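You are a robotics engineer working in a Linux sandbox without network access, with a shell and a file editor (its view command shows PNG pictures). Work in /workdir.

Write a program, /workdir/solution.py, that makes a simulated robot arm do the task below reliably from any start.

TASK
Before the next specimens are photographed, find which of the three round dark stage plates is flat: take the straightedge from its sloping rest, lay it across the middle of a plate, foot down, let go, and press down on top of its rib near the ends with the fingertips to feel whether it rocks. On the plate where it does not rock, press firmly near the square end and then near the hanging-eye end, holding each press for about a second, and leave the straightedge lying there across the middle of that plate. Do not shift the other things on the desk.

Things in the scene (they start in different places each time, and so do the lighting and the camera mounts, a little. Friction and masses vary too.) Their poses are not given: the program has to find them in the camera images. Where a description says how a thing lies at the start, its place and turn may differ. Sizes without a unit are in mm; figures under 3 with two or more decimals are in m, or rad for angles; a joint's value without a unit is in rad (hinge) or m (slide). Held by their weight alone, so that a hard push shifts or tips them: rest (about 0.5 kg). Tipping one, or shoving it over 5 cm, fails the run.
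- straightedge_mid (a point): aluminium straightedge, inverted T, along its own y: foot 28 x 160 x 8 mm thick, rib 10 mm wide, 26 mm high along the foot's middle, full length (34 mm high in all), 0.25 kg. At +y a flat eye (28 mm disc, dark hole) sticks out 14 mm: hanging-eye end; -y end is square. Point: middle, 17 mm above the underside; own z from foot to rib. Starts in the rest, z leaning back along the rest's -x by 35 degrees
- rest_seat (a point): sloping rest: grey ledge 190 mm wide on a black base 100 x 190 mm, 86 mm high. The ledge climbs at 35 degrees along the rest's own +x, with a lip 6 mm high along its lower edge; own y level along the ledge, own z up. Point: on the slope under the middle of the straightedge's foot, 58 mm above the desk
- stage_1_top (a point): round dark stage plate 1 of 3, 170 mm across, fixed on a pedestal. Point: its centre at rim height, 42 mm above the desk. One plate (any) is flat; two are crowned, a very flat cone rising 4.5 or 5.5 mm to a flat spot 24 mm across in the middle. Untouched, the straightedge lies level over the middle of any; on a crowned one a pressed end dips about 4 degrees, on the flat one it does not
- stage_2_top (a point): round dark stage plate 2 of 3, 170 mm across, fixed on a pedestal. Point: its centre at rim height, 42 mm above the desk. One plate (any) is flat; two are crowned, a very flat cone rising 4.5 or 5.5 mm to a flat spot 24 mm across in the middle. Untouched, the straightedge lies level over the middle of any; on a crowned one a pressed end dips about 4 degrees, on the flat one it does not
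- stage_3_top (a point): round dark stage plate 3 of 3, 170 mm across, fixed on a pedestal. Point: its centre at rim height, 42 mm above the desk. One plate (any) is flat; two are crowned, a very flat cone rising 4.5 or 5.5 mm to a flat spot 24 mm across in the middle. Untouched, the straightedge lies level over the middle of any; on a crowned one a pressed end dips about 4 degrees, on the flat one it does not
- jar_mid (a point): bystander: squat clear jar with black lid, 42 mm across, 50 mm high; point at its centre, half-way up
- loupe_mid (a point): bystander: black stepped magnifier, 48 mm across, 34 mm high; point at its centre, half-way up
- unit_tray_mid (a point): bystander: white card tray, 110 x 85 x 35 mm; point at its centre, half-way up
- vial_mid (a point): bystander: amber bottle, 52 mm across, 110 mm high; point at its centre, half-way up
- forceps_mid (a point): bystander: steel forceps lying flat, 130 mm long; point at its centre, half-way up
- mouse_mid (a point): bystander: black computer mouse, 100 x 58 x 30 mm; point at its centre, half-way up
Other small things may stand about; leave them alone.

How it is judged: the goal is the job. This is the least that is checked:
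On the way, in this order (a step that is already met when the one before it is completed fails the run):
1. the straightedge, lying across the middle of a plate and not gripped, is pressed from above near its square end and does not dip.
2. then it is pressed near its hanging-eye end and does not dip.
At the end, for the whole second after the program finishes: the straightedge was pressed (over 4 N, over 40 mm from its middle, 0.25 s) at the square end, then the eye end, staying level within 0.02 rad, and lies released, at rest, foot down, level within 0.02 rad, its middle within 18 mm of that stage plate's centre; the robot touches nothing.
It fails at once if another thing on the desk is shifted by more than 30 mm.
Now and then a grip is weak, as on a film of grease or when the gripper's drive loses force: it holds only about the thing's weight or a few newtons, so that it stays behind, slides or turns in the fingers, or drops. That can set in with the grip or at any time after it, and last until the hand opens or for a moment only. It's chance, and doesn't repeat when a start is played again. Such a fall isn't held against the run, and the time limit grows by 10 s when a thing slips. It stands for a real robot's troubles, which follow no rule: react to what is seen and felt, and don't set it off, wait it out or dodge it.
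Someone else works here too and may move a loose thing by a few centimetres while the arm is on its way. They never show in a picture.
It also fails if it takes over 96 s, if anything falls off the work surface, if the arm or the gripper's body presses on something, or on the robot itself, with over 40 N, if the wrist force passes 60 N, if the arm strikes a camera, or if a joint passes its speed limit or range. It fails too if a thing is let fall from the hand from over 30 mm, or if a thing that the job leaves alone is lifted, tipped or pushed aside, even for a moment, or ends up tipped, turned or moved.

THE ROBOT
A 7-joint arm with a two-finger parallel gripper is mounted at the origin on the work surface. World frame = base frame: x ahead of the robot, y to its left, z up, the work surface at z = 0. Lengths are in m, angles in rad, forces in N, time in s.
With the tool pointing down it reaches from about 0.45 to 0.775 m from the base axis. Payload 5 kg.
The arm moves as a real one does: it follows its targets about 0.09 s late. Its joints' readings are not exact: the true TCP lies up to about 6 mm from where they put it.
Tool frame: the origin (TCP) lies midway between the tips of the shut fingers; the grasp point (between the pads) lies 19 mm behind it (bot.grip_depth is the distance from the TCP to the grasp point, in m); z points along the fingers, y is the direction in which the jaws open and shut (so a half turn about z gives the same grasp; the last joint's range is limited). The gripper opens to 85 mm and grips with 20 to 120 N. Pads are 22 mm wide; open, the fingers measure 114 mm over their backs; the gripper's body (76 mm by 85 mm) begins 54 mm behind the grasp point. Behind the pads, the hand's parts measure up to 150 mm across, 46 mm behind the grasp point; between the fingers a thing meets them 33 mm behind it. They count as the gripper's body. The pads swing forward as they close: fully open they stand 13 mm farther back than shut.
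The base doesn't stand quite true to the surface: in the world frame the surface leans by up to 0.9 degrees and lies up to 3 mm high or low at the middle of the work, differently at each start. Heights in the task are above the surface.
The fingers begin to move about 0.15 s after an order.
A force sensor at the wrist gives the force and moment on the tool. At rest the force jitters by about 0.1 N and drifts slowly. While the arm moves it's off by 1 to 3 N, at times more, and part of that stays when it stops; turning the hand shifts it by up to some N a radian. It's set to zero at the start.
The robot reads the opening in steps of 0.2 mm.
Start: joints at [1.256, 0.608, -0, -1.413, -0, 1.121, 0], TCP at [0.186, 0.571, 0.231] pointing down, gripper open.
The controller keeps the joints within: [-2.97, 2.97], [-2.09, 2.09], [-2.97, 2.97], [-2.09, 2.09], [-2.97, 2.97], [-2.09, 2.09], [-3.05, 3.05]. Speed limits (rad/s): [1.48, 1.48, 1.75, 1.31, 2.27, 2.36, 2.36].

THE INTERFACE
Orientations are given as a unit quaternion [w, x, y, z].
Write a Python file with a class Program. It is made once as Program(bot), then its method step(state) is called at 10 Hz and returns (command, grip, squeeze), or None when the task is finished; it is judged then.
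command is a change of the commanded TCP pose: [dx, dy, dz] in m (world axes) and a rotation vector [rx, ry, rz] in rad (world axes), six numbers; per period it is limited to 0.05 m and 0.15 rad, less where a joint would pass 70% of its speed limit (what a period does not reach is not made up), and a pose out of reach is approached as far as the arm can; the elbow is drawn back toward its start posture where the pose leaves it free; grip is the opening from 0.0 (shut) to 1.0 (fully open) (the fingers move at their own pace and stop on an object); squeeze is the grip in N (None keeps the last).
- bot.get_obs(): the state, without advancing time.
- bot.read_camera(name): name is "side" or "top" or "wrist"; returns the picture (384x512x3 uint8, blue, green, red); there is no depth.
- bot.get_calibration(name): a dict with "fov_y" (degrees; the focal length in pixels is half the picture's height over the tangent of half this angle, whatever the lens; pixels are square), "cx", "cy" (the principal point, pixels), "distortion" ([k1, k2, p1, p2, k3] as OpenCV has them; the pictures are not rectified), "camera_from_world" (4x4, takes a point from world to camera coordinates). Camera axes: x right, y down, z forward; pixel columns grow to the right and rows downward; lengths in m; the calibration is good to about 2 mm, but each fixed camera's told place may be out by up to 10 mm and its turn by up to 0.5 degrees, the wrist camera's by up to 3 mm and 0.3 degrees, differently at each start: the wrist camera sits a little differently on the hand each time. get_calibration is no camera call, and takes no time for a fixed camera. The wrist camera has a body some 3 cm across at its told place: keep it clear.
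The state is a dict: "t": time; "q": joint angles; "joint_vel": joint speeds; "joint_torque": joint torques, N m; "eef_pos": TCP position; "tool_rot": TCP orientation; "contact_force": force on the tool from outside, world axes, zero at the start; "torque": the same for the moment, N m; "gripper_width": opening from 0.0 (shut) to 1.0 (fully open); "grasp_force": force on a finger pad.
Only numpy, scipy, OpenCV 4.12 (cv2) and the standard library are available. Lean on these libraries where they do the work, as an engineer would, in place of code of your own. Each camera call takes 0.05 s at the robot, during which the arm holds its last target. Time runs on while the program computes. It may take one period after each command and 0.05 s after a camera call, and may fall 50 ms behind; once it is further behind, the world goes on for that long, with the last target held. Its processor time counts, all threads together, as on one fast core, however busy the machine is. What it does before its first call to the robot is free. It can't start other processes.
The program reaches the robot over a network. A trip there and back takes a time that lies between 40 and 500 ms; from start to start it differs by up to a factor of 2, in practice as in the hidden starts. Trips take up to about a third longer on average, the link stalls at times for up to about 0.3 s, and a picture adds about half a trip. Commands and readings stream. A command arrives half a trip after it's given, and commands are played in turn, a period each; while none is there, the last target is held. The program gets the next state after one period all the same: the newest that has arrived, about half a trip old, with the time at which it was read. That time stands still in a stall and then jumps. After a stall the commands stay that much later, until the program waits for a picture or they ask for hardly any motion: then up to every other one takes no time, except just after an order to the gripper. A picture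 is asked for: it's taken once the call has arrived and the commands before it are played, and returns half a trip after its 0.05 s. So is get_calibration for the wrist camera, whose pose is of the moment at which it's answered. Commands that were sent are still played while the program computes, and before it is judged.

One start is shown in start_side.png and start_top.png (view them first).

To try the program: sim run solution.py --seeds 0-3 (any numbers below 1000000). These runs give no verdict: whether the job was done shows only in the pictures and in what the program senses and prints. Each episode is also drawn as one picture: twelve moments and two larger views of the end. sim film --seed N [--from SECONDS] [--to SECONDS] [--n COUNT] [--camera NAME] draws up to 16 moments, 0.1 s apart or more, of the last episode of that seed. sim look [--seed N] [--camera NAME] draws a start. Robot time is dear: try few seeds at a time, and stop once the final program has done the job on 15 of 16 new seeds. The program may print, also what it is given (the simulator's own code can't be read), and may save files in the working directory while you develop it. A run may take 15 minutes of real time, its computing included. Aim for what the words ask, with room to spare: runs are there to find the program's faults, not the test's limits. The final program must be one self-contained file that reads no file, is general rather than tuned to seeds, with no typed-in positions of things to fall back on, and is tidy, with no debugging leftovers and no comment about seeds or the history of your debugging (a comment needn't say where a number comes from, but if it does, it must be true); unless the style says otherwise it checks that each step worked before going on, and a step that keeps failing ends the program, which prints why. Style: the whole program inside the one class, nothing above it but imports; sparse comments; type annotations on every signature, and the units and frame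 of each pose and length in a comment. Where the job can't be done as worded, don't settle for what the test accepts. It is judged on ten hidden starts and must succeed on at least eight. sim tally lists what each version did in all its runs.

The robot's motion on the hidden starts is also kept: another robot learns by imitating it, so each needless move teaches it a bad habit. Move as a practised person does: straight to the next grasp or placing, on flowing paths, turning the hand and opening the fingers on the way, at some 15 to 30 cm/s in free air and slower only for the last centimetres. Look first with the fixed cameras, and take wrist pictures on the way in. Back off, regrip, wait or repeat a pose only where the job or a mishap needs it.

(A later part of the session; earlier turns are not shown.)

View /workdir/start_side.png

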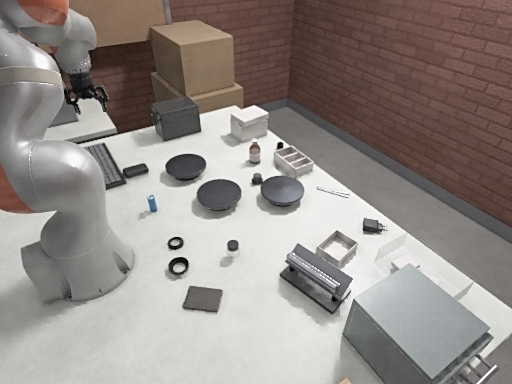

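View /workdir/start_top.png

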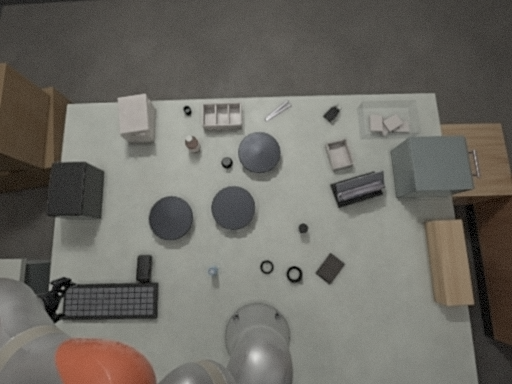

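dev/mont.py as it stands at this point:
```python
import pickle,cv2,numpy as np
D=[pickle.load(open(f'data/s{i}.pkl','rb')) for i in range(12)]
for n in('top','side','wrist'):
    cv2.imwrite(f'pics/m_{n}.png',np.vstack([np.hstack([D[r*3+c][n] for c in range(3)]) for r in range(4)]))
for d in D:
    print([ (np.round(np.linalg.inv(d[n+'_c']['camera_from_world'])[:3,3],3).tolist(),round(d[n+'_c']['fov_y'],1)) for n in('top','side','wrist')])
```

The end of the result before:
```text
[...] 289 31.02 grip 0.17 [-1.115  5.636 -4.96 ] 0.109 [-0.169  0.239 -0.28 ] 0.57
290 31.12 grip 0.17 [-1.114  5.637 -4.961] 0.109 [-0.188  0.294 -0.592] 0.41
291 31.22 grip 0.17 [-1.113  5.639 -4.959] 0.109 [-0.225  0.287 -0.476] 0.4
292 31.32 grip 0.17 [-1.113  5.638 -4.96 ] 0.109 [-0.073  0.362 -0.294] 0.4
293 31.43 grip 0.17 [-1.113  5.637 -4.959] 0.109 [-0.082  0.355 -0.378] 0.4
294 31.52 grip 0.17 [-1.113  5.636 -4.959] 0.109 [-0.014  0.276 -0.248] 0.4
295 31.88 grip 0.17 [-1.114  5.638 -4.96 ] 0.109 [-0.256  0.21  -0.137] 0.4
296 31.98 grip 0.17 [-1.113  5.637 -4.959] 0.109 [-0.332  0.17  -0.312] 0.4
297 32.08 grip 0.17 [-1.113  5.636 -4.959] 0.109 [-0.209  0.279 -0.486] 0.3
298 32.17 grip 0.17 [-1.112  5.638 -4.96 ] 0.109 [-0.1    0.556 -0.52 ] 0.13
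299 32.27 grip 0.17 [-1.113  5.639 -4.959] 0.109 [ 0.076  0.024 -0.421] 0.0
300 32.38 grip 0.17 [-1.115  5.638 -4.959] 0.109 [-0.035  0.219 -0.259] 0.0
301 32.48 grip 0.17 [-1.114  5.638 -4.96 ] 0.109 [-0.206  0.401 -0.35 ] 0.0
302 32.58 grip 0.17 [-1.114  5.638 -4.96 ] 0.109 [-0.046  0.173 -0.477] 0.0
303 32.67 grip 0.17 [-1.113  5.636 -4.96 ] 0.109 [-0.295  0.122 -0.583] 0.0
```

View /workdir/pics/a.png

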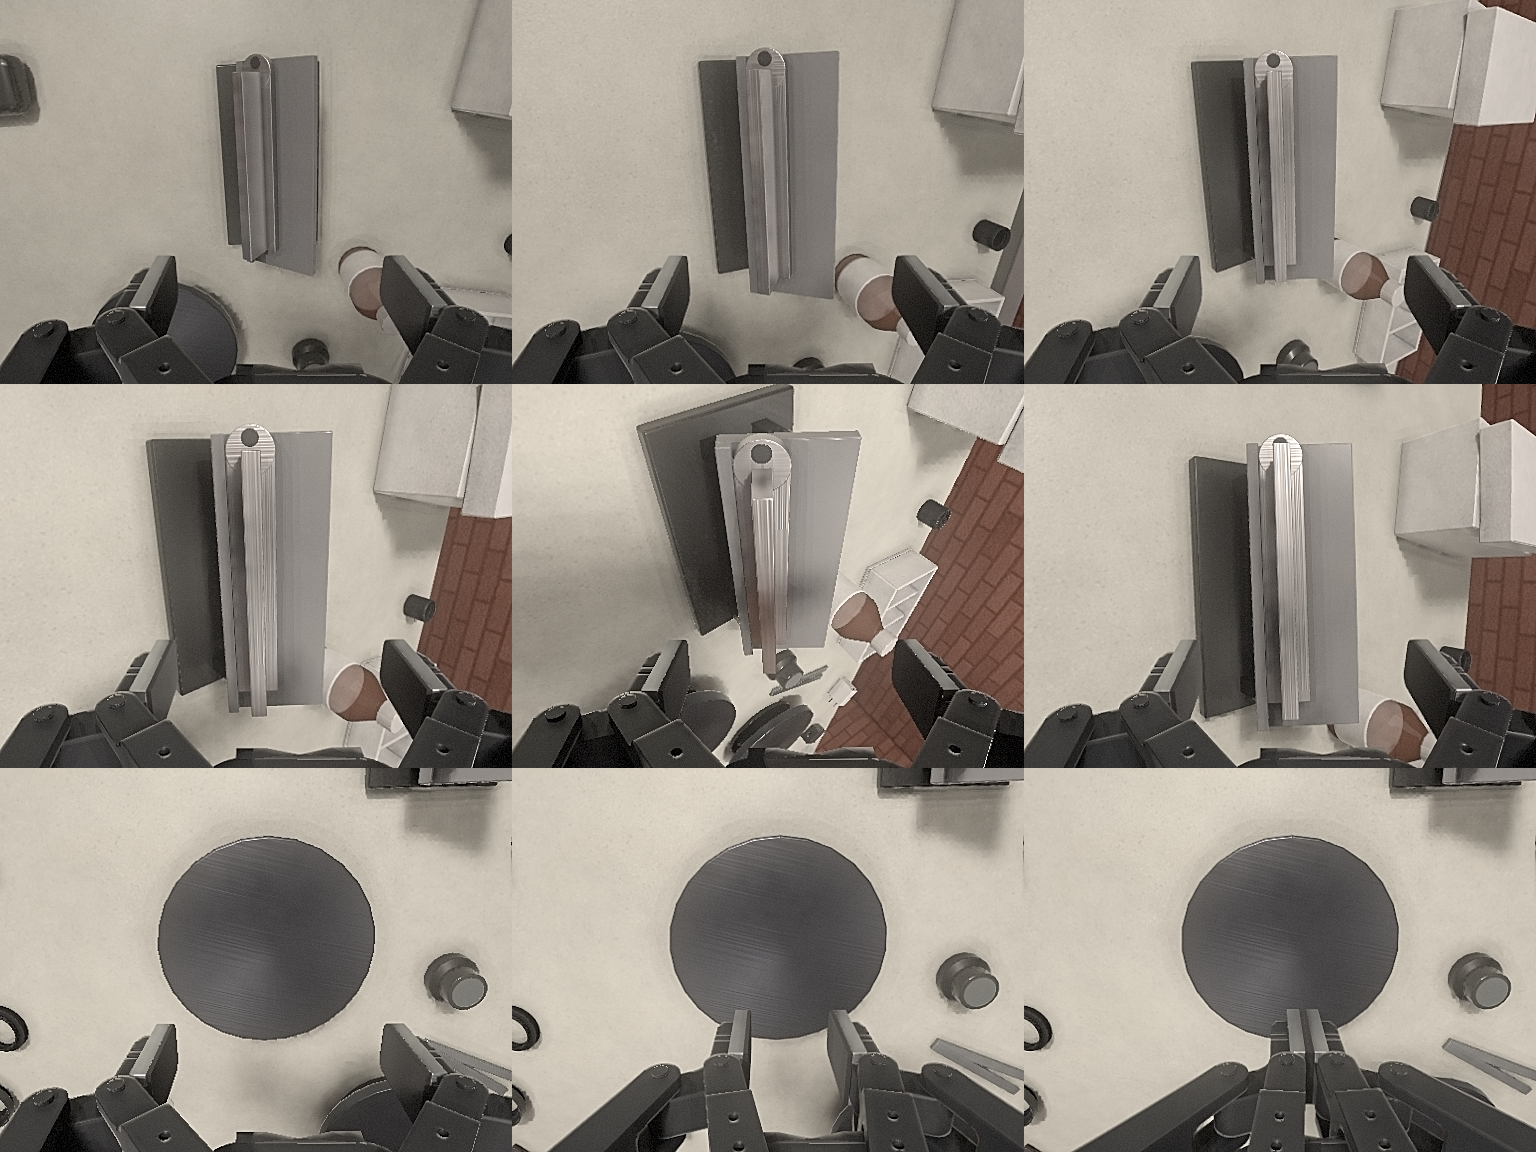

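```bash
cd /workdir; python3 - <<'E'
import pickle,cv2,numpy as np
L,P=pickle.load(open('/workdir/data/e1.pkl','rb'))
I=[cv2.resize(P[i]['im'][20:370,120:370],None,fx=3,fy=3,interpolation=cv2.INTER_CUBIC) for i in (3,6)]
cv2.imwrite('/workdir/pics/a.png',np.hstack(I))
E
cat > dev/ctl.py <<'E'
import pickle,numpy as np,sys
from scipy.spatial.transform import Rotation as R
np.set_printoptions(precision=3,suppress=True,linewidth=200)
def fk(q):
    M=np.eye(3);p=np.zeros(3);A=[];O=[]
    for a,d,qi in zip('zyzYzyz',(0,.36,0,.42,0,.4,0),q):
        p=p+M[:,2]*d; ax={'z':[0,0,1],'y':[0,1,0],'Y':[0,-1,0]}[a]; A.append(M@ax);O.append(p); M=M@R.from_rotvec(np.array(ax)*qi).as_matrix()
    p=p+M[:,2]*0.2994; A=np.array(A)
    return p,M,np.vstack([np.cross(A,p-np.array(O)).T,A.T])
if __name__=='__main__':
  L,P=pickle.load(open('/workdir/data/e1.pkl','rb'))
  for l in L[:160:20]:
    p,M,J=fk(l['q']);print((p-l['eef_pos'])*1e3,(M.T@R.from_quat(l['tool_rot'],scalar_first=True).as_matrix()).round(3).ravel())
  q0=L[0]['q']
  for a,b in zip(L[20:200:3],L[21:201:3]):
    q=(a['q']+b['q'])/2;J=fk(q)[2];n=np.linalg.svd(J)[2][-1]; n*=np.sign(n[2])
    print(round(n@(b['q']-a['q']),4),round(n[2]*-q[2],4),round(n@(q0-q),3),n)
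E
python3 dev/ctl.py
```

View /workdir/pics/a.png

```text
[0. 0. 0.] [-1. -0.  0.  0. -1.  0.  0.  0.  1.]
[ 0. -0.  0.] [-1. -0. -0.  0. -1.  0. -0.  0.  1.]
[ 0. -0.  0.] [-1. -0. -0.  0. -1.  0. -0.  0.  1.]
[ 0. -0.  0.] [-1.  0. -0. -0. -1.  0. -0.  0.  1.]
[ 0. -0.  0.] [-1.  0. -0. -0. -1.  0. -0.  0.  1.]
[0. 0. 0.] [-1. -0.  0.  0. -1.  0.  0.  0.  1.]
[ 0. -0.  0.] [-1.  0. -0. -0. -1.  0. -0.  0.  1.]
[0. 0. 0.] [-1. -0. -0.  0. -1.  0. -0.  0.  1.]
-0.0005 -0.0056 0.028 [-0.429  0.002  0.7   -0.    -0.48   0.002  0.309]
-0.0007 -0.0083 0.042 [-0.404  0.003  0.701 -0.    -0.503  0.002  0.305]
-0.0008 -0.0091 0.05 [-0.391  0.003  0.701 -0.    -0.515  0.003  0.301]
-0.0013 -0.0082 0.053 [-0.39   0.003  0.702  0.    -0.515  0.002  0.301]
-0.0006 -0.0055 0.056 [-0.395  0.002  0.698  0.    -0.514  0.003  0.305]
-0.0006 0.003 0.065 [-0.413 -0.001  0.68  -0.    -0.513  0.008  0.322]
-0.0005 0.0171 0.092 [-0.426 -0.007  0.65  -0.    -0.521  0.017  0.351]
-0.0004 0.035 0.134 [-0.426 -0.014  0.612  0.    -0.541  0.026  0.388]
-0.0004 0.0479 0.168 [-0.417 -0.02   0.582 -0.    -0.56   0.032  0.415]
-0.0004 0.0502 0.174 [-0.415 -0.021  0.577  0.    -0.563  0.032  0.42 ]
-0.0003 0.0523 0.178 [-0.414 -0.022  0.575  0.    -0.564  0.033  0.422]
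-0.0 0.0688 0.205 [-0.406 -0.028  0.55   0.    -0.576  0.039  0.445]
0.0006 0.102 0.255 [-0.376 -0.041  0.492 -0.    -0.607  0.048  0.494]
0.0015 0.1347 0.298 [-0.306 -0.056  0.392 -0.    -0.655  0.053  0.563]
0.0013 0.1345 0.293 [-0.217 -0.059  0.278  0.    -0.693  0.047  0.624]
0.0001 0.1267 0.281 [-0.187 -0.057  0.24   0.    -0.702  0.043  0.64 ]
-0.0 0.1263 0.28 [-0.186 -0.057  0.239  0.    -0.702  0.043  0.64 ]
-0.0 0.117 0.274 [-0.174 -0.053  0.224 -0.    -0.706  0.04   0.646]
-0.0001 0.0969 0.261 [-0.147 -0.046  0.191  0.    -0.712  0.035  0.657]
-0.0051 0.076 0.25 [-0.118 -0.038  0.154  0.    -0.717  0.029  0.668]
-0.0064 0.061 0.253 [-0.096 -0.031  0.126 -0.    -0.719  0.024  0.676]
-0.0036 0.0547 0.27 [-0.086 -0.029  0.114  0.    -0.719  0.021  0.679]
-0.0088 0.0542 0.285 [-0.085 -0.028  0.113 -0.    -0.719  0.02   0.679]
-0.0039 0.0728 0.311 [-0.106 -0.039  0.142  0.    -0.72   0.024  0.669]
-0.003 0.1494 0.367 [-0.174 -0.084  0.247  0.    -0.716  0.042  0.622]
0.0056 0.2444 0.432 [-0.234 -0.143  0.362  0.    -0.697  0.063  0.551]
0.0114 0.3108 0.465 [-0.268 -0.181  0.448  0.    -0.672  0.082  0.487]
0.0131 0.3374 0.458 [-0.282 -0.193  0.493  0.    -0.655  0.094  0.45 ]
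0.0134 0.3354 0.427 [-0.289 -0.19   0.504 -0.    -0.649  0.103  0.441]
0.0105 0.3252 0.392 [-0.294 -0.184  0.503 -0.    -0.648  0.109  0.442]
0.0077 0.2736 0.324 [-0.281 -0.156  0.44  -0.    -0.668  0.104  0.496]
-0.0025 0.1369 0.197 [-0.184 -0.074  0.254 -0.    -0.713  0.06   0.62 ]
0.0028 0.005 -0.121 [-0.013 -0.002  0.016 -0.     0.704  0.004 -0.71 ]
0.0042 0.0128 -0.153 [-0.17  -0.006  0.207 -0.     0.647  0.056 -0.712]
0.0 -0.0109 -0.181 [-0.224  0.005  0.272  0.     0.615  0.081 -0.701]
-0.0002 -0.0121 -0.176 [-0.217  0.006  0.264  0.     0.619  0.079 -0.702]
0.0188 -0.019 -0.097 [-0.069  0.009  0.086  0.    -0.715  0.027  0.69 ]
-0.0171 -0.2226 -0.522 [-0.357  0.102  0.493 -0.    -0.615  0.138  0.47 ]
-0.0008 -0.3001 -0.637 [-0.395  0.132  0.623  0.    -0.542  0.14   0.354]
-0.0268 -0.3008 -0.629 [-0.371  0.124  0.682 -0.    -0.526  0.126  0.3  ]
-0.0247 -0.2665 -0.556 [-0.353  0.104  0.703  0.    -0.528  0.11   0.282]
-0.0218 -0.231 -0.486 [-0.379  0.092  0.7   -0.    -0.511  0.1    0.294]
-0.0188 -0.1969 -0.434 [-0.427  0.081  0.69  -0.    -0.478  0.091  0.313]
-0.016 -0.164 -0.397 [-0.47   0.067  0.679  0.    -0.448  0.081  0.327]
-0.0137 -0.1342 -0.366 [-0.496  0.053  0.67  -0.    -0.43   0.073  0.335]
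-0.0119 -0.1123 -0.333 [-0.505  0.044  0.666  0.    -0.425  0.067  0.338]
-0.017 -0.0957 -0.298 [-0.506  0.037  0.666 -0.    -0.425  0.062  0.339]
-0.0096 -0.0833 -0.271 [-0.506  0.032  0.665 -0.    -0.426  0.059  0.34 ]
-0.0087 -0.0708 -0.241 [-0.506  0.028  0.664  0.    -0.428  0.056  0.342]
-0.0078 -0.0595 -0.214 [-0.505  0.023  0.662 -0.    -0.43   0.053  0.344]
-0.0071 -0.0494 -0.19 [-0.504  0.019  0.661  0.    -0.432  0.051  0.346]
-0.0058 -0.0402 -0.167 [-0.503  0.016  0.659  0.    -0.435  0.049  0.348]
-0.0057 -0.0324 -0.148 [-0.503  0.013  0.659  0.    -0.436  0.047  0.349]
-0.0056 -0.0252 -0.132 [-0.502  0.01   0.658  0.    -0.436  0.045  0.349]
-0.0042 -0.0189 -0.119 [-0.503  0.007  0.659  0.    -0.435  0.043  0.348]
-0.0042 -0.0134 -0.109 [-0.504  0.005  0.66   0.    -0.433  0.041  0.347]
-0.0038 -0.0084 -0.1 [-0.505  0.003  0.662 -0.    -0.431  0.04   0.346]
-0.0034 -0.0038 -0.093 [-0.506  0.001  0.663  0.    -0.429  0.038  0.344]
-0.003 0.0003 -0.086 [-0.507 -0.     0.664 -0.    -0.428  0.037  0.343]
-0.0027 0.004 -0.079 [-0.508 -0.002  0.664  0.    -0.427  0.036  0.343]
```

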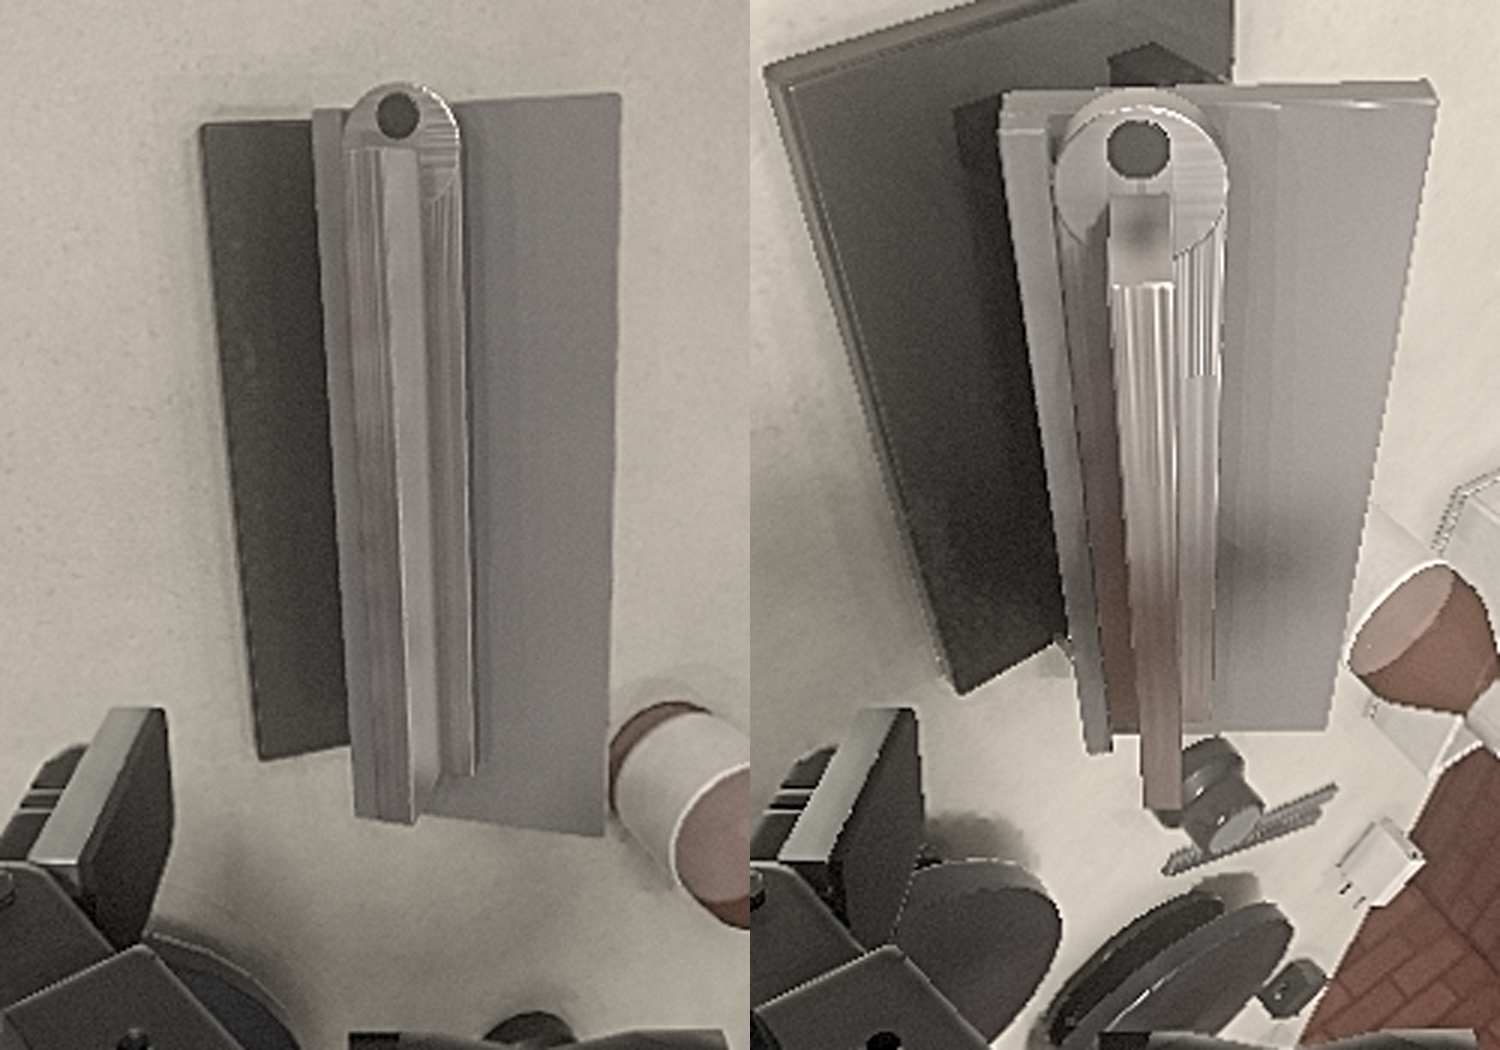

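```bash
cd /workdir; cat > dev/tri.py <<'E'
import pickle,cv2,numpy as np
from scipy.spatial.transform import Rotation as R
np.set_printoptions(precision=1,suppress=True,linewidth=200)
L,P=pickle.load(open('/workdir/data/e1.pkl','rb'))
def K(c): f=192/np.tan(np.radians(c['fov_y']/2)); return np.array([[f,0,c['cx']],[0,f,c['cy']],[0,0,1]])
pts=dict(lf1=((621,93),(687,103)),lf2=((603,835),(577,729)),lip1=((312,111),(250,130)),lip2=((355,815),(338,753)),b1=((204,125),(35,90)),b2=((261,760),(212,694)),hole=((398,116),(389,150)),rib1=((370,150),(392,286)),rib2=((397,823),(412,808)))
X={}
for k,v in pts.items():
    A=0;b=0
    for i,u in zip((3,6),v):
        c=P[i]['c'];u=(np.array(u)+.5)/3-.5+[120,20];W=np.linalg.inv(c['camera_from_world']);r=W[:3,:3]@np.r_[cv2.undistortPoints(np.float64([[u]]),K(c),c['distortion'])[0,0],1];r/=np.linalg.norm(r)
        M=np.eye(3)-np.outer(r,r);A=A+M;b=b+M@W[:3,3]
    X[k]=np.linalg.solve(A,b)
y=X['lf1']-X['lf2'];psi=np.arctan2(-y[0],y[1]);print(psi,y*1e3)
Rr=R.from_euler('z',psi);Rs=Rr*R.from_euler('y',-np.radians(35));o=(X['rib1']+X['rib2'])/2-Rs.apply([0,0,.034]);print(o*1e3)
for k in X: print(k,Rr.inv().apply(X[k]-o)*1e3,Rs.inv().apply(X[k]-o)*1e3)
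E
python3 dev/tri.py
cat > dev/cap2.py <<'E'
import pickle, os
class Program:
    def __init__(s, bot):
        d={'obs':bot.get_obs(),'top':bot.read_camera('top'),'top_c':bot.get_calibration('top'),'side':bot.read_camera('side'),'side_c':bot.get_calibration('side')}
        k=len([f for f in os.listdir('/workdir/data') if f.startswith('s')])
        pickle.dump(d,open('/workdir/data/s%d.pkl'%k,'wb'))
    def step(s,st): return None
E
for i in $(seq 12 35); do sim run dev/cap2.py --seeds $i >/dev/null; done; ls data
```

```text
0.18357678679262185 [-34.3 184.6   0.7]
[582.  328.   58.7]
lf1 [38.2 90.  28.2] [47.5 90.   1.2]
lf2 [ 38.2 -97.8  27.5] [ 47.1 -97.8   0.6]
lip1 [-21.9  90.3  -6.7] [-21.8  90.3   7. ]
lip2 [-22.  -98.6  -7.4] [-22.3 -98.6   6.6]
b1 [-42.4  90.  -44.2] [-60.1  90.  -11.9]
b2 [-42.  -98.2 -46.5] [-61.1 -98.2 -14. ]
hole [-5.9 87.8  8.1] [-0.2 87.8 10. ]
rib1 [-19.2  79.9  28.5] [ 0.6 79.9 34.4]
rib2 [-19.8 -79.9  27.2] [ -0.6 -79.9  33.6]
e1.pkl
s0.pkl
s1.pkl
s10.pkl
s11.pkl
s12.pkl
s13.pkl
s14.pkl
s15.pkl
s16.pkl
s17.pkl
s18.pkl
s19.pkl
s2.pkl
s20.pkl
s21.pkl
s22.pkl
s23.pkl
s24.pkl
s25.pkl
s26.pkl
s27.pkl
s28.pkl
s29.pkl
s3.pkl
s30.pkl
s31.pkl
s32.pkl
s33.pkl
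s34.pkl
s35.pkl
s4.pkl
s5.pkl
s6.pkl
s7.pkl
s8.pkl
s9.pkl
```

```bash
cd /workdir; cat > dev/vis.py <<'E'
from __future__ import annotations
import itertools
import cv2
import numpy as np
from scipy.spatial.transform import Rotation as Rot
class Program:
    SLOPE = np.radians(35.0)
    PLATE_R, PLATE_Z, SEAT_Z = 0.085, 0.042, 0.058
    HALF_LEN, RIB_TOP = 0.080, 0.034
#VIS
    # ---------------------------------------------------------------- geometry

    @staticmethod
    def pose(pos: Sequence[float] = (0, 0, 0), rotvec: Sequence[float] = (0, 0, 0)) -> np.ndarray:
        out = np.eye(4)
        out[:3, :3] = cv2.Rodrigues(np.array(rotvec, float))[0]
        out[:3, 3] = pos
        return out

    @staticmethod
    def apply(pose: np.ndarray, points: np.ndarray) -> np.ndarray:
        return points @ np.swapaxes(pose[..., :3, :3], -1, -2) + pose[..., None, :3, 3]

    @staticmethod
    def turn(start: np.ndarray, end: np.ndarray) -> np.ndarray:
        """Rotation vector (rad, world axes) from one pose to another."""
        return Rot.from_matrix(end[:3, :3] @ start[:3, :3].T).as_rotvec()

    @staticmethod
    def heading(pose: np.ndarray) -> float:
        """Yaw (rad) of a thing whose long axis is its own y."""
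        return float(np.arctan2(-pose[0, 1], pose[1, 1]))

    def build_models(self) -> None:
        """Boxes are (pose, half sizes), rings (centre, radius, weight, arc); m, in the thing's frame."""
        self.slope = self.pose(rotvec=(0, -self.SLOPE, 0))
        self.rest_model = {
            "boxes": [(self.pose((0.008, 0, -0.052)), (0.050, 0.095, 0.006)),
                      (self.slope @ self.pose((0.0135, 0, -0.004)), (0.0345, 0.095, 0.004)),
                      (self.slope @ self.pose((-0.018, 0, 0.003)), (0.003, 0.095, 0.003))],
            "rings": [],
            "hiders": [(self.slope @ self.pose((0, 0, 0.004)), (0.014, 0.09, 0.004)),
                       (self.slope @ self.pose((0, 0, 0.021)), (0.005, 0.085, 0.013))]}
        self.bar_model = {
            "boxes": [(self.pose((0, 0, 0.004)), (0.014, self.HALF_LEN, 0.004)),
                      (self.pose((0, 0, 0.021)), (0.005, self.HALF_LEN, 0.013))],
            "rings": [((0, self.HALF_LEN, 0.008), 0.014, 1.5, np.pi),
                      ((0, 0.087, 0.0085), 0.005, 2.5, 2 * np.pi)],
            "hiders": [(self.pose((0, self.HALF_LEN, 0.004)), (0.0142, 0.002, 0.0042))]}
        self.plate_model = {"boxes": [], "rings": [((0, 0, 0), self.PLATE_R, 1.0, 2 * np.pi)], "hiders": []}

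    # ------------------------------------------------------------------ vision

    def make_view(self, image: np.ndarray, calib: dict, cam_from_world: np.ndarray) -> dict:
        grey = cv2.cvtColor(image, cv2.COLOR_BGR2GRAY).astype(np.float32)
        smooth = cv2.GaussianBlur(np.log(grey + 25.0), (0, 0), 0.9)
        slopes = [cv2.Sobel(smooth, cv2.CV_32F, 1 - k, k, scale=0.125) for k in (0, 1)]
        return {"log": smooth, "grad": cv2.merge(slopes), "from_world": cam_from_world,
                "eye": np.linalg.inv(cam_from_world)[:3, 3], "k1": calib["distortion"][0],
                "focal": grey.shape[0] / 2 / np.tan(np.radians(calib["fov_y"]) / 2),
                "centre": np.array([calib["cx"], calib["cy"]]), "hiders": []}

    def project(self, view: dict, pose: np.ndarray, points: np.ndarray) -> np.ndarray:
        cam = self.apply(view["from_world"] @ pose, points)
        flat = cam[..., :2] / np.maximum(cam[..., 2:], 0.02)
        spread = np.minimum((flat ** 2).sum(-1, keepdims=True), 2.0)
        return flat * (1 + view["k1"] * spread) * view["focal"] + view["centre"]

    @staticmethod
    def sample(image: np.ndarray, pixels: np.ndarray) -> np.ndarray:
        return cv2.remap(image, pixels.astype(np.float32), None, cv2.INTER_LINEAR)

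    def outline(self, view: dict, model: dict, pose: np.ndarray) -> tuple[np.ndarray, np.ndarray, np.ndarray]:
        """Visible edge points of a model (own frame), their normals in the picture, and weights."""
        own = np.linalg.inv(pose)
        eye = self.apply(own, view["eye"][None])[0]
        points, along, weights = [], [], []
        for box, half in model["boxes"]:
            for axis, signs in itertools.product(range(3), itertools.product((-1, 1), repeat=2)):
                count = int(np.clip(half[axis] / 0.002, 2, 14))
                edge = np.tile(np.insert(np.array(signs, float), axis, 0), (count, 1))
                edge[:, axis] = (np.arange(count) + 0.5) * 2 / count - 1
                points.append(self.apply(box, edge * half))
                along.append(np.tile(box[:3, axis], (count, 1)))
                weights.append(np.ones(count))
        for centre, radius, weight, arc in model["rings"]:
            count = int(np.clip(radius * arc / 0.003, 12, 72))
            angle = (np.arange(count) + 0.5) * arc / count
            spoke = np.c_[np.cos(angle), np.sin(angle), np.zeros(count)]
            points.append(centre + radius * spoke)
            along.append(np.cross((0, 0, 1), spoke))
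            weights.append(np.full(count, weight))
        points, along, weights = map(np.concatenate, (points, along, weights))

        pixels = self.project(view, pose, points)
        seen = np.all((pixels > 3) & (pixels < np.array(view["log"].shape[::-1]) - 4), axis=1)
        for box, half in model["boxes"] + model["hiders"] + [(own @ b, h) for b, h in view["hiders"]]:
            inverse = np.linalg.inv(box)
            start = self.apply(inverse, points)
            ray = self.apply(inverse, eye[None]) - start + 1e-12
            inner = np.array(half) - 1e-4
            cuts = np.stack([(-inner - start) / ray, (inner - start) / ray])
            seen &= np.maximum(cuts.min(0).max(1), 0) > np.minimum(cuts.max(0).min(1), 1)
        tangent = self.project(view, pose, points + 1e-3 * along) - pixels
        normals = tangent[:, ::-1] * (1, -1) / (np.linalg.norm(tangent, axis=1, keepdims=True) + 1e-9)
        return points[seen], normals[seen], weights[seen]

    def search(self, view: dict, model: dict, guess: np.ndarray,
               spans: Sequence[tuple[float, float]]) -> tuple[np.ndarray, float]:
        """Best pose on a grid of (reach, step) along, then about, the thing's own axes; score 0 to 1."""
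        points, normals, weights = self.outline(view, model, guess)
        if len(points) < 20:
            return guess, 0.0
        axes = [np.arange(-round(reach / step), round(reach / step) + 1) * step if reach else np.zeros(1)
                for reach, step in spans]
        grid = np.stack(np.meshgrid(*axes), -1).reshape(-1, 6)
        poses = np.tile(np.eye(4), (len(grid), 1, 1))
        poses[:, :3, :3] = Rot.from_rotvec(grid[:, 3:]).as_matrix()
        poses[:, :3, 3] = grid[:, :3]
        poses = guess @ poses
        grad = self.sample(view["grad"], self.project(view, poses, points))
        across = np.abs(grad[..., 0] * normals[:, 0] + grad[..., 1] * normals[:, 1])
        aslant = np.abs(grad[..., 0] * normals[:, 1] - grad[..., 1] * normals[:, 0])
        strength = np.maximum(across - aslant, 0)
        scores = strength / (strength + 0.03) @ weights / weights.sum()
        return poses[scores.argmax()], float(scores.max())

    def refine(self, view: dict, model: dict, guess: np.ndarray,
               spread: Sequence[float]) -> tuple[np.ndarray, float]:
        """Pull the outline onto the nearest edges; spread is the guess's uncertainty (m, rad, own axes)."""
        points, normals, weights = self.outline(view, model, guess)
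        if len(points) < 20:
            return guess, 0.0
        pose, moved = guess, np.zeros(6)
        prior = np.diag(1 / np.square(spread))
        offsets = np.arange(-6, 6.01, 0.25)
        nudges = np.array([self.pose(d[:3], d[3:]) for d in 1e-4 * np.eye(6)])
        for width in (3.0, 2.5, 2.0, 1.5, 1.5, 1.2):
            pixels = self.project(view, pose, points)
            grad = self.sample(view["grad"], pixels[:, None] + offsets[:, None] * normals[:, None])
            profile = np.abs((grad * normals[:, None]).sum(-1))
            peaks = np.zeros_like(profile)
            peaks[:, 1:-1] = profile[:, 1:-1] * (profile[:, 1:-1] >= np.maximum(profile[:, 2:], profile[:, :-2]))
            merit = peaks / (peaks + 0.04) * np.exp(-0.5 * (offsets / width) ** 2)
            trust = weights * merit.max(1) ** 2
            jac = ((self.project(view, pose @ nudges, points) - pixels) * normals).sum(-1).T / 1e-4
            step = np.linalg.solve(jac.T * trust @ jac + prior,
                                   jac.T * trust @ offsets[merit.argmax(1)] - prior @ moved)
            pose, moved = pose @ self.pose(step[:3], step[3:]), moved + step
        return self.search(view, model, pose, [(0, 0)] * 6)

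    def plan_view(self, view: dict, height: float) -> tuple[np.ndarray, np.ndarray]:
        """The picture redrawn on a level 5 mm grid at a height, and the grid's world points."""
        x, y = np.meshgrid(np.arange(0.0, 1.0, 0.005), np.arange(-0.85, 0.85, 0.005), indexing="ij")
        grid = np.dstack([x, y, np.full_like(x, height)])
        return self.sample(view["log"], self.project(view, np.eye(4), grid)), grid

    @staticmethod
    def dark_shape(plan: np.ndarray, rim: np.ndarray, outward: np.ndarray, margin: float) -> np.ndarray:
        """How well each cell is the centre of a dark shape with this rim (grid cells) on a lighter desk."""
        pad = 40
        wide = np.pad(plan, pad, mode="edge")
        rows, cols = plan.shape
        total = np.zeros_like(plan)
        inner, outer = (np.rint(rim + side * margin * outward).astype(int) + pad for side in (-1, 1))
        for (a, b), (c, d) in zip(inner, outer):
            total += np.clip(wide[c:c + rows, d:d + cols] - wide[a:a + rows, b:b + cols], -0.3, 0.3)
        return total / len(rim) / 0.3

    def find_plates(self, top: dict) -> list[np.ndarray]:
        plan, grid = self.plan_view(top, self.PLATE_Z)
        angle = np.linspace(0, 2 * np.pi, 40, endpoint=False)
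        spokes = np.c_[np.cos(angle), np.sin(angle)]
        fit = self.dark_shape(plan, spokes * self.PLATE_R / 0.005, spokes, 1.5)
        fit[np.abs(np.hypot(grid[..., 0], grid[..., 1]) - 0.61) > 0.22] = 0
        plates = []
        while len(plates) < 3 and fit.max() > 0.55:
            centre = grid.reshape(-1, 3)[fit.argmax()]
            self.dbg.append(round(float(fit.max()),2))
            fit[np.linalg.norm(grid - centre, axis=2) < 1.8 * self.PLATE_R] = 0
            plates.append(self.refine(top, self.plate_model, self.pose(centre), (0.01, 0.01) + (1e-5,) * 4)[0])
        self.dbg.append(round(float(fit.max()),2))
        return plates

    def find_rest(self, top: dict, plates: list[np.ndarray]) -> tuple[np.ndarray, float]:
        plan, grid = self.plan_view(top, 0.04)
        free = np.abs(np.hypot(grid[..., 0], grid[..., 1]) - 0.61) < 0.2
        for plate in plates:
            free &= np.linalg.norm(grid - plate[:3, 3], axis=2) > 0.12
        rim = np.array([(s * 10, t) for s in (-1, 1) for t in np.linspace(-15, 15, 6)]
                       + [(t, s * 19) for s in (-1, 1) for t in np.linspace(-6, 6, 4)])
        outward = np.sign(rim) * (np.abs(rim) == (10, 19))
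        yaws = np.radians(np.arange(-90, 90, 10))
        turns = [self.pose(rotvec=(0, 0, yaw))[:2, :2].T for yaw in yaws]
        fit = np.array([self.dark_shape(plan, rim @ turn, outward @ turn, 3) * free for turn in turns])
        best, row, col = np.unravel_index(fit.argmax(), fit.shape)
        self.dbg.append(('rest',round(float(fit.max()),2),round(float((fit*(np.linalg.norm(grid-grid[row,col],axis=2)>.1)).max()),2)))
        found = []
        for yaw in (yaws[best], yaws[best] + np.pi):
            guess = self.pose((*grid[row, col, :2], self.SEAT_Z), (0, 0, yaw)) @ self.pose((-0.008, 0, 0))
            guess, _ = self.search(top, self.rest_model, guess,
                                   [(0.021, 0.003), (0.018, 0.003), (0, 0), (0, 0), (0, 0), (0.16, 0.04)])
            found.append(self.refine(top, self.rest_model, guess, (0.01, 0.01, 1e-5, 1e-5, 1e-5, 0.1)))
        self.dbg.append([round(f[1],2) for f in found])
        return max(found, key=lambda item: item[1])
#END
def draw(P,im,v,model,pose,sc,col=(0,0,255)):
    for u in P.project(v,pose,P.outline(v,model,pose)[0]): cv2.circle(im,tuple(np.rint((u+.5)*sc-.5).astype(int).tolist()),1,col,-1)
E
cat > dev/t1.py <<'E'
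import sys,pickle,time; sys.path.insert(0,'dev')
from vis import *
P=Program();P.build_models();T=[];out=[]
for i in range(36):
    d=pickle.load(open(f'data/s{i}.pkl','rb'));P.dbg=[];t=time.process_time()
    v=P.make_view(d['top'],d['top_c'],d['top_c']['camera_from_world'])
    pl=P.find_plates(v);r,s=P.find_rest(v,pl);t=time.process_time()-t
    th=np.arctan2(r[1,3],r[0,3]);out.append((r,pl))
    print(i,P.dbg,round(t,2),'r %.3f th %.0f psi %.0f'%(np.hypot(*r[:2,3]),np.degrees(th),np.degrees(P.heading(r))),[round(float(np.hypot(*p[:2,3])),2) for p in pl])
    im=cv2.resize(d['top'],None,fx=3,fy=3,interpolation=cv2.INTER_CUBIC);draw(P,im,v,P.rest_model,r,3)
    u=P.project(v,r,np.zeros((1,3)))[0]*3;T.append(cv2.getRectSubPix(im,(230,200),tuple(u)))
cv2.imwrite('pics/a.png',np.vstack([np.hstack(T[i*6:i*6+6]) for i in range(6)]));pickle.dump(out,open('data/layout.pkl','wb'))
E
python3 dev/t1.py
```

View /workdir/pics/a.png

```text
0 [1.0, 1.0, 1.0, 0.49, ('rest', 0.82, 0.74), [0.52, 0.57]] 0.21 r 0.710 th 13 psi 126 [0.43, 0.69, 0.5]
1 [1.0, 1.0, 1.0, 0.48, ('rest', 0.96, 0.7), [0.77, 0.61]] 0.16 r 0.565 th -49 psi 7 [0.44, 0.63, 0.52]
2 [1.0, 1.0, 1.0, 0.6, ('rest', 0.94, 0.85), [0.64, 0.58]] 0.15 r 0.583 th 43 psi -17 [0.56, 0.47, 0.67]
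3 [1.0, 1.0, 0.92, 0.48, ('rest', 1.0, 0.73), [0.7, 0.64]] 0.17 r 0.674 th 25 psi -5 [0.49, 0.66, 0.42]
4 [1.0, 1.0, 1.0, 0.49, ('rest', 0.91, 0.69), [0.76, 0.71]] 0.16 r 0.551 th -38 psi 8 [0.58, 0.7, 0.71]
5 [1.0, 1.0, 1.0, 0.52, ('rest', 0.86, 0.83), [0.59, 0.61]] 0.16 r 0.813 th 47 psi 89 [0.59, 0.56, 0.69]
6 [1.0, 1.0, 0.99, 0.49, ('rest', 0.76, 0.75), [0.69, 0.69]] 0.16 r 0.657 th 42 psi 13 [0.61, 0.68, 0.53]
7 [1.0, 1.0, 0.99, 0.54, ('rest', 1.0, 0.7), [0.76, 0.75]] 0.18 r 0.546 th -32 psi 4 [0.49, 0.68, 0.5]
8 [1.0, 1.0, 0.99, 0.51, ('rest', 0.9, 0.73), [0.64, 0.7]] 0.18 r 0.502 th 29 psi -175 [0.47, 0.6, 0.71]
9 [1.0, 1.0, 1.0, 0.52, ('rest', 0.94, 0.84), [0.72, 0.69]] 0.16 r 0.675 th 29 psi 10 [0.52, 0.69, 0.57]
10 [1.0, 0.98, 0.95, 0.46, ('rest', 0.74, 0.63), [0.65, 0.71]] 0.16 r 0.494 th -32 psi 155 [0.5, 0.67, 0.63]
11 [1.0, 1.0, 1.0, 0.51, ('rest', 0.76, 0.67), [0.76, 0.71]] 0.16 r 0.579 th -47 psi -8 [0.43, 0.53, 0.56]
12 [1.0, 0.99, 0.82, 0.48, ('rest', 0.96, 0.8), [0.68, 0.67]] 0.16 r 0.596 th -31 psi -6 [0.56, 0.66, 0.7]
13 [0.99, 0.95, 0.57, 0.47, ('rest', 0.98, 0.72), [0.67, 0.68]] 0.17 r 0.500 th -24 psi 162 [0.67, 0.44, 0.52]
14 [1.0, 1.0, 0.97, 0.5, ('rest', 1.0, 0.69), [0.69, 0.7]] 0.16 r 0.527 th -23 psi -140 [0.56, 0.43, 0.64]
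15 [0.98, 0.95, 0.75, 0.52, ('rest', 1.0, 0.75), [0.73, 0.72]] 0.17 r 0.651 th -30 psi -22 [0.53, 0.43, 0.68]
16 [1.0, 1.0, 0.97, 0.56, ('rest', 0.89, 0.79), [0.72, 0.67]] 0.16 r 0.517 th -34 psi 22 [0.42, 0.57, 0.62]
17 [1.0, 1.0, 0.98, 0.57, ('rest', 0.96, 0.68), [0.66, 0.62]] 0.22 r 0.545 th -44 psi -2 [0.57, 0.48, 0.66]
18 [1.0, 1.0, 1.0, 0.47, ('rest', 0.87, 0.68), [0.7, 0.71]] 0.21 r 0.578 th -37 psi 176 [0.48, 0.68, 0.7]
19 [1.0, 0.99, 0.95, 0.48, ('rest', 0.97, 0.76), [0.64, 0.61]] 0.21 r 0.612 th -43 psi -17 [0.69, 0.5, 0.58]
20 [1.0, 0.98, 0.94, 0.51, ('rest', 0.9, 0.73), [0.71, 0.74]] 0.22 r 0.565 th 25 psi -162 [0.47, 0.7, 0.61]
21 [1.0, 0.99, 0.83, 0.5, ('rest', 1.0, 0.66), [0.69, 0.59]] 0.21 r 0.670 th 35 psi -0 [0.59, 0.59, 0.65]
22 [0.97, 0.85, 0.77, 0.52, ('rest', 1.0, 0.67), [0.69, 0.68]] 0.2 r 0.529 th -50 psi -0 [0.67, 0.52, 0.69]
23 [0.97, 0.96, 0.83, 0.53, ('rest', 0.98, 0.73), [0.72, 0.69]] 0.2 r 0.632 th -30 psi -4 [0.54, 0.43, 0.59]
24 [1.0, 0.99, 0.92, 0.52, ('rest', 0.97, 0.88), [0.67, 0.65]] 0.21 r 0.640 th 20 psi 7 [0.66, 0.57, 0.49]
25 [0.96, 0.8, 0.58, 0.46, ('rest', 1.0, 0.7), [0.71, 0.69]] 0.21 r 0.515 th 24 psi -4 [0.42, 0.63, 0.61]
26 [1.0, 1.0, 1.0, 0.47, ('rest', 0.97, 0.66), [0.72, 0.58]] 0.19 r 0.636 th -37 psi 19 [0.48, 0.7, 0.61]
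27 [0.98, 0.94, 0.82, 0.54, ('rest', 0.99, 0.73), [0.7, 0.64]] 0.21 r 0.685 th -34 psi 9 [0.48, 0.61, 0.71]
28 [1.0, 0.97, 0.92, 0.52, ('rest', 0.98, 0.72), [0.77, 0.78]] 0.2 r 0.682 th -34 psi 150 [0.61, 0.55, 0.65]
29 [0.99, 0.99, 0.69, 0.49, ('rest', 0.94, 0.79), [0.69, 0.67]] 0.23 r 0.452 th -38 psi -19 [0.67, 0.46, 0.68]
30 [1.0, 0.96, 0.91, 0.56, ('rest', 0.96, 0.8), [0.69, 0.7]] 0.21 r 0.641 th 34 psi -147 [0.44, 0.62, 0.63]
31 [1.0, 1.0, 1.0, 0.53, ('rest', 0.89, 0.69), [0.63, 0.57]] 0.21 r 0.552 th -34 psi 16 [0.62, 0.63, 0.61]
32 [1.0, 1.0, 0.8, 0.54, ('rest', 0.87, 0.8), [0.67, 0.67]] 0.2 r 0.665 th 23 psi -28 [0.42, 0.65, 0.45]
33 [1.0, 0.99, 0.99, 0.48, ('rest', 0.92, 0.67), [0.72, 0.66]] 0.2 r 0.528 th -38 psi 17 [0.63, 0.6, 0.53]
34 [0.93, 0.87, 0.8, 0.48, ('rest', 0.96, 0.74), [0.65, 0.63]] 0.2 r 0.544 th 36 psi 4 [0.43, 0.5, 0.6]
35 [0.97, 0.96, 0.93, 0.5, ('rest', 0.63, 0.6), [0.51, 0.48]] 0.2 r 0.491 th 73 psi 1 [0.43, 0.64, 0.57]
```

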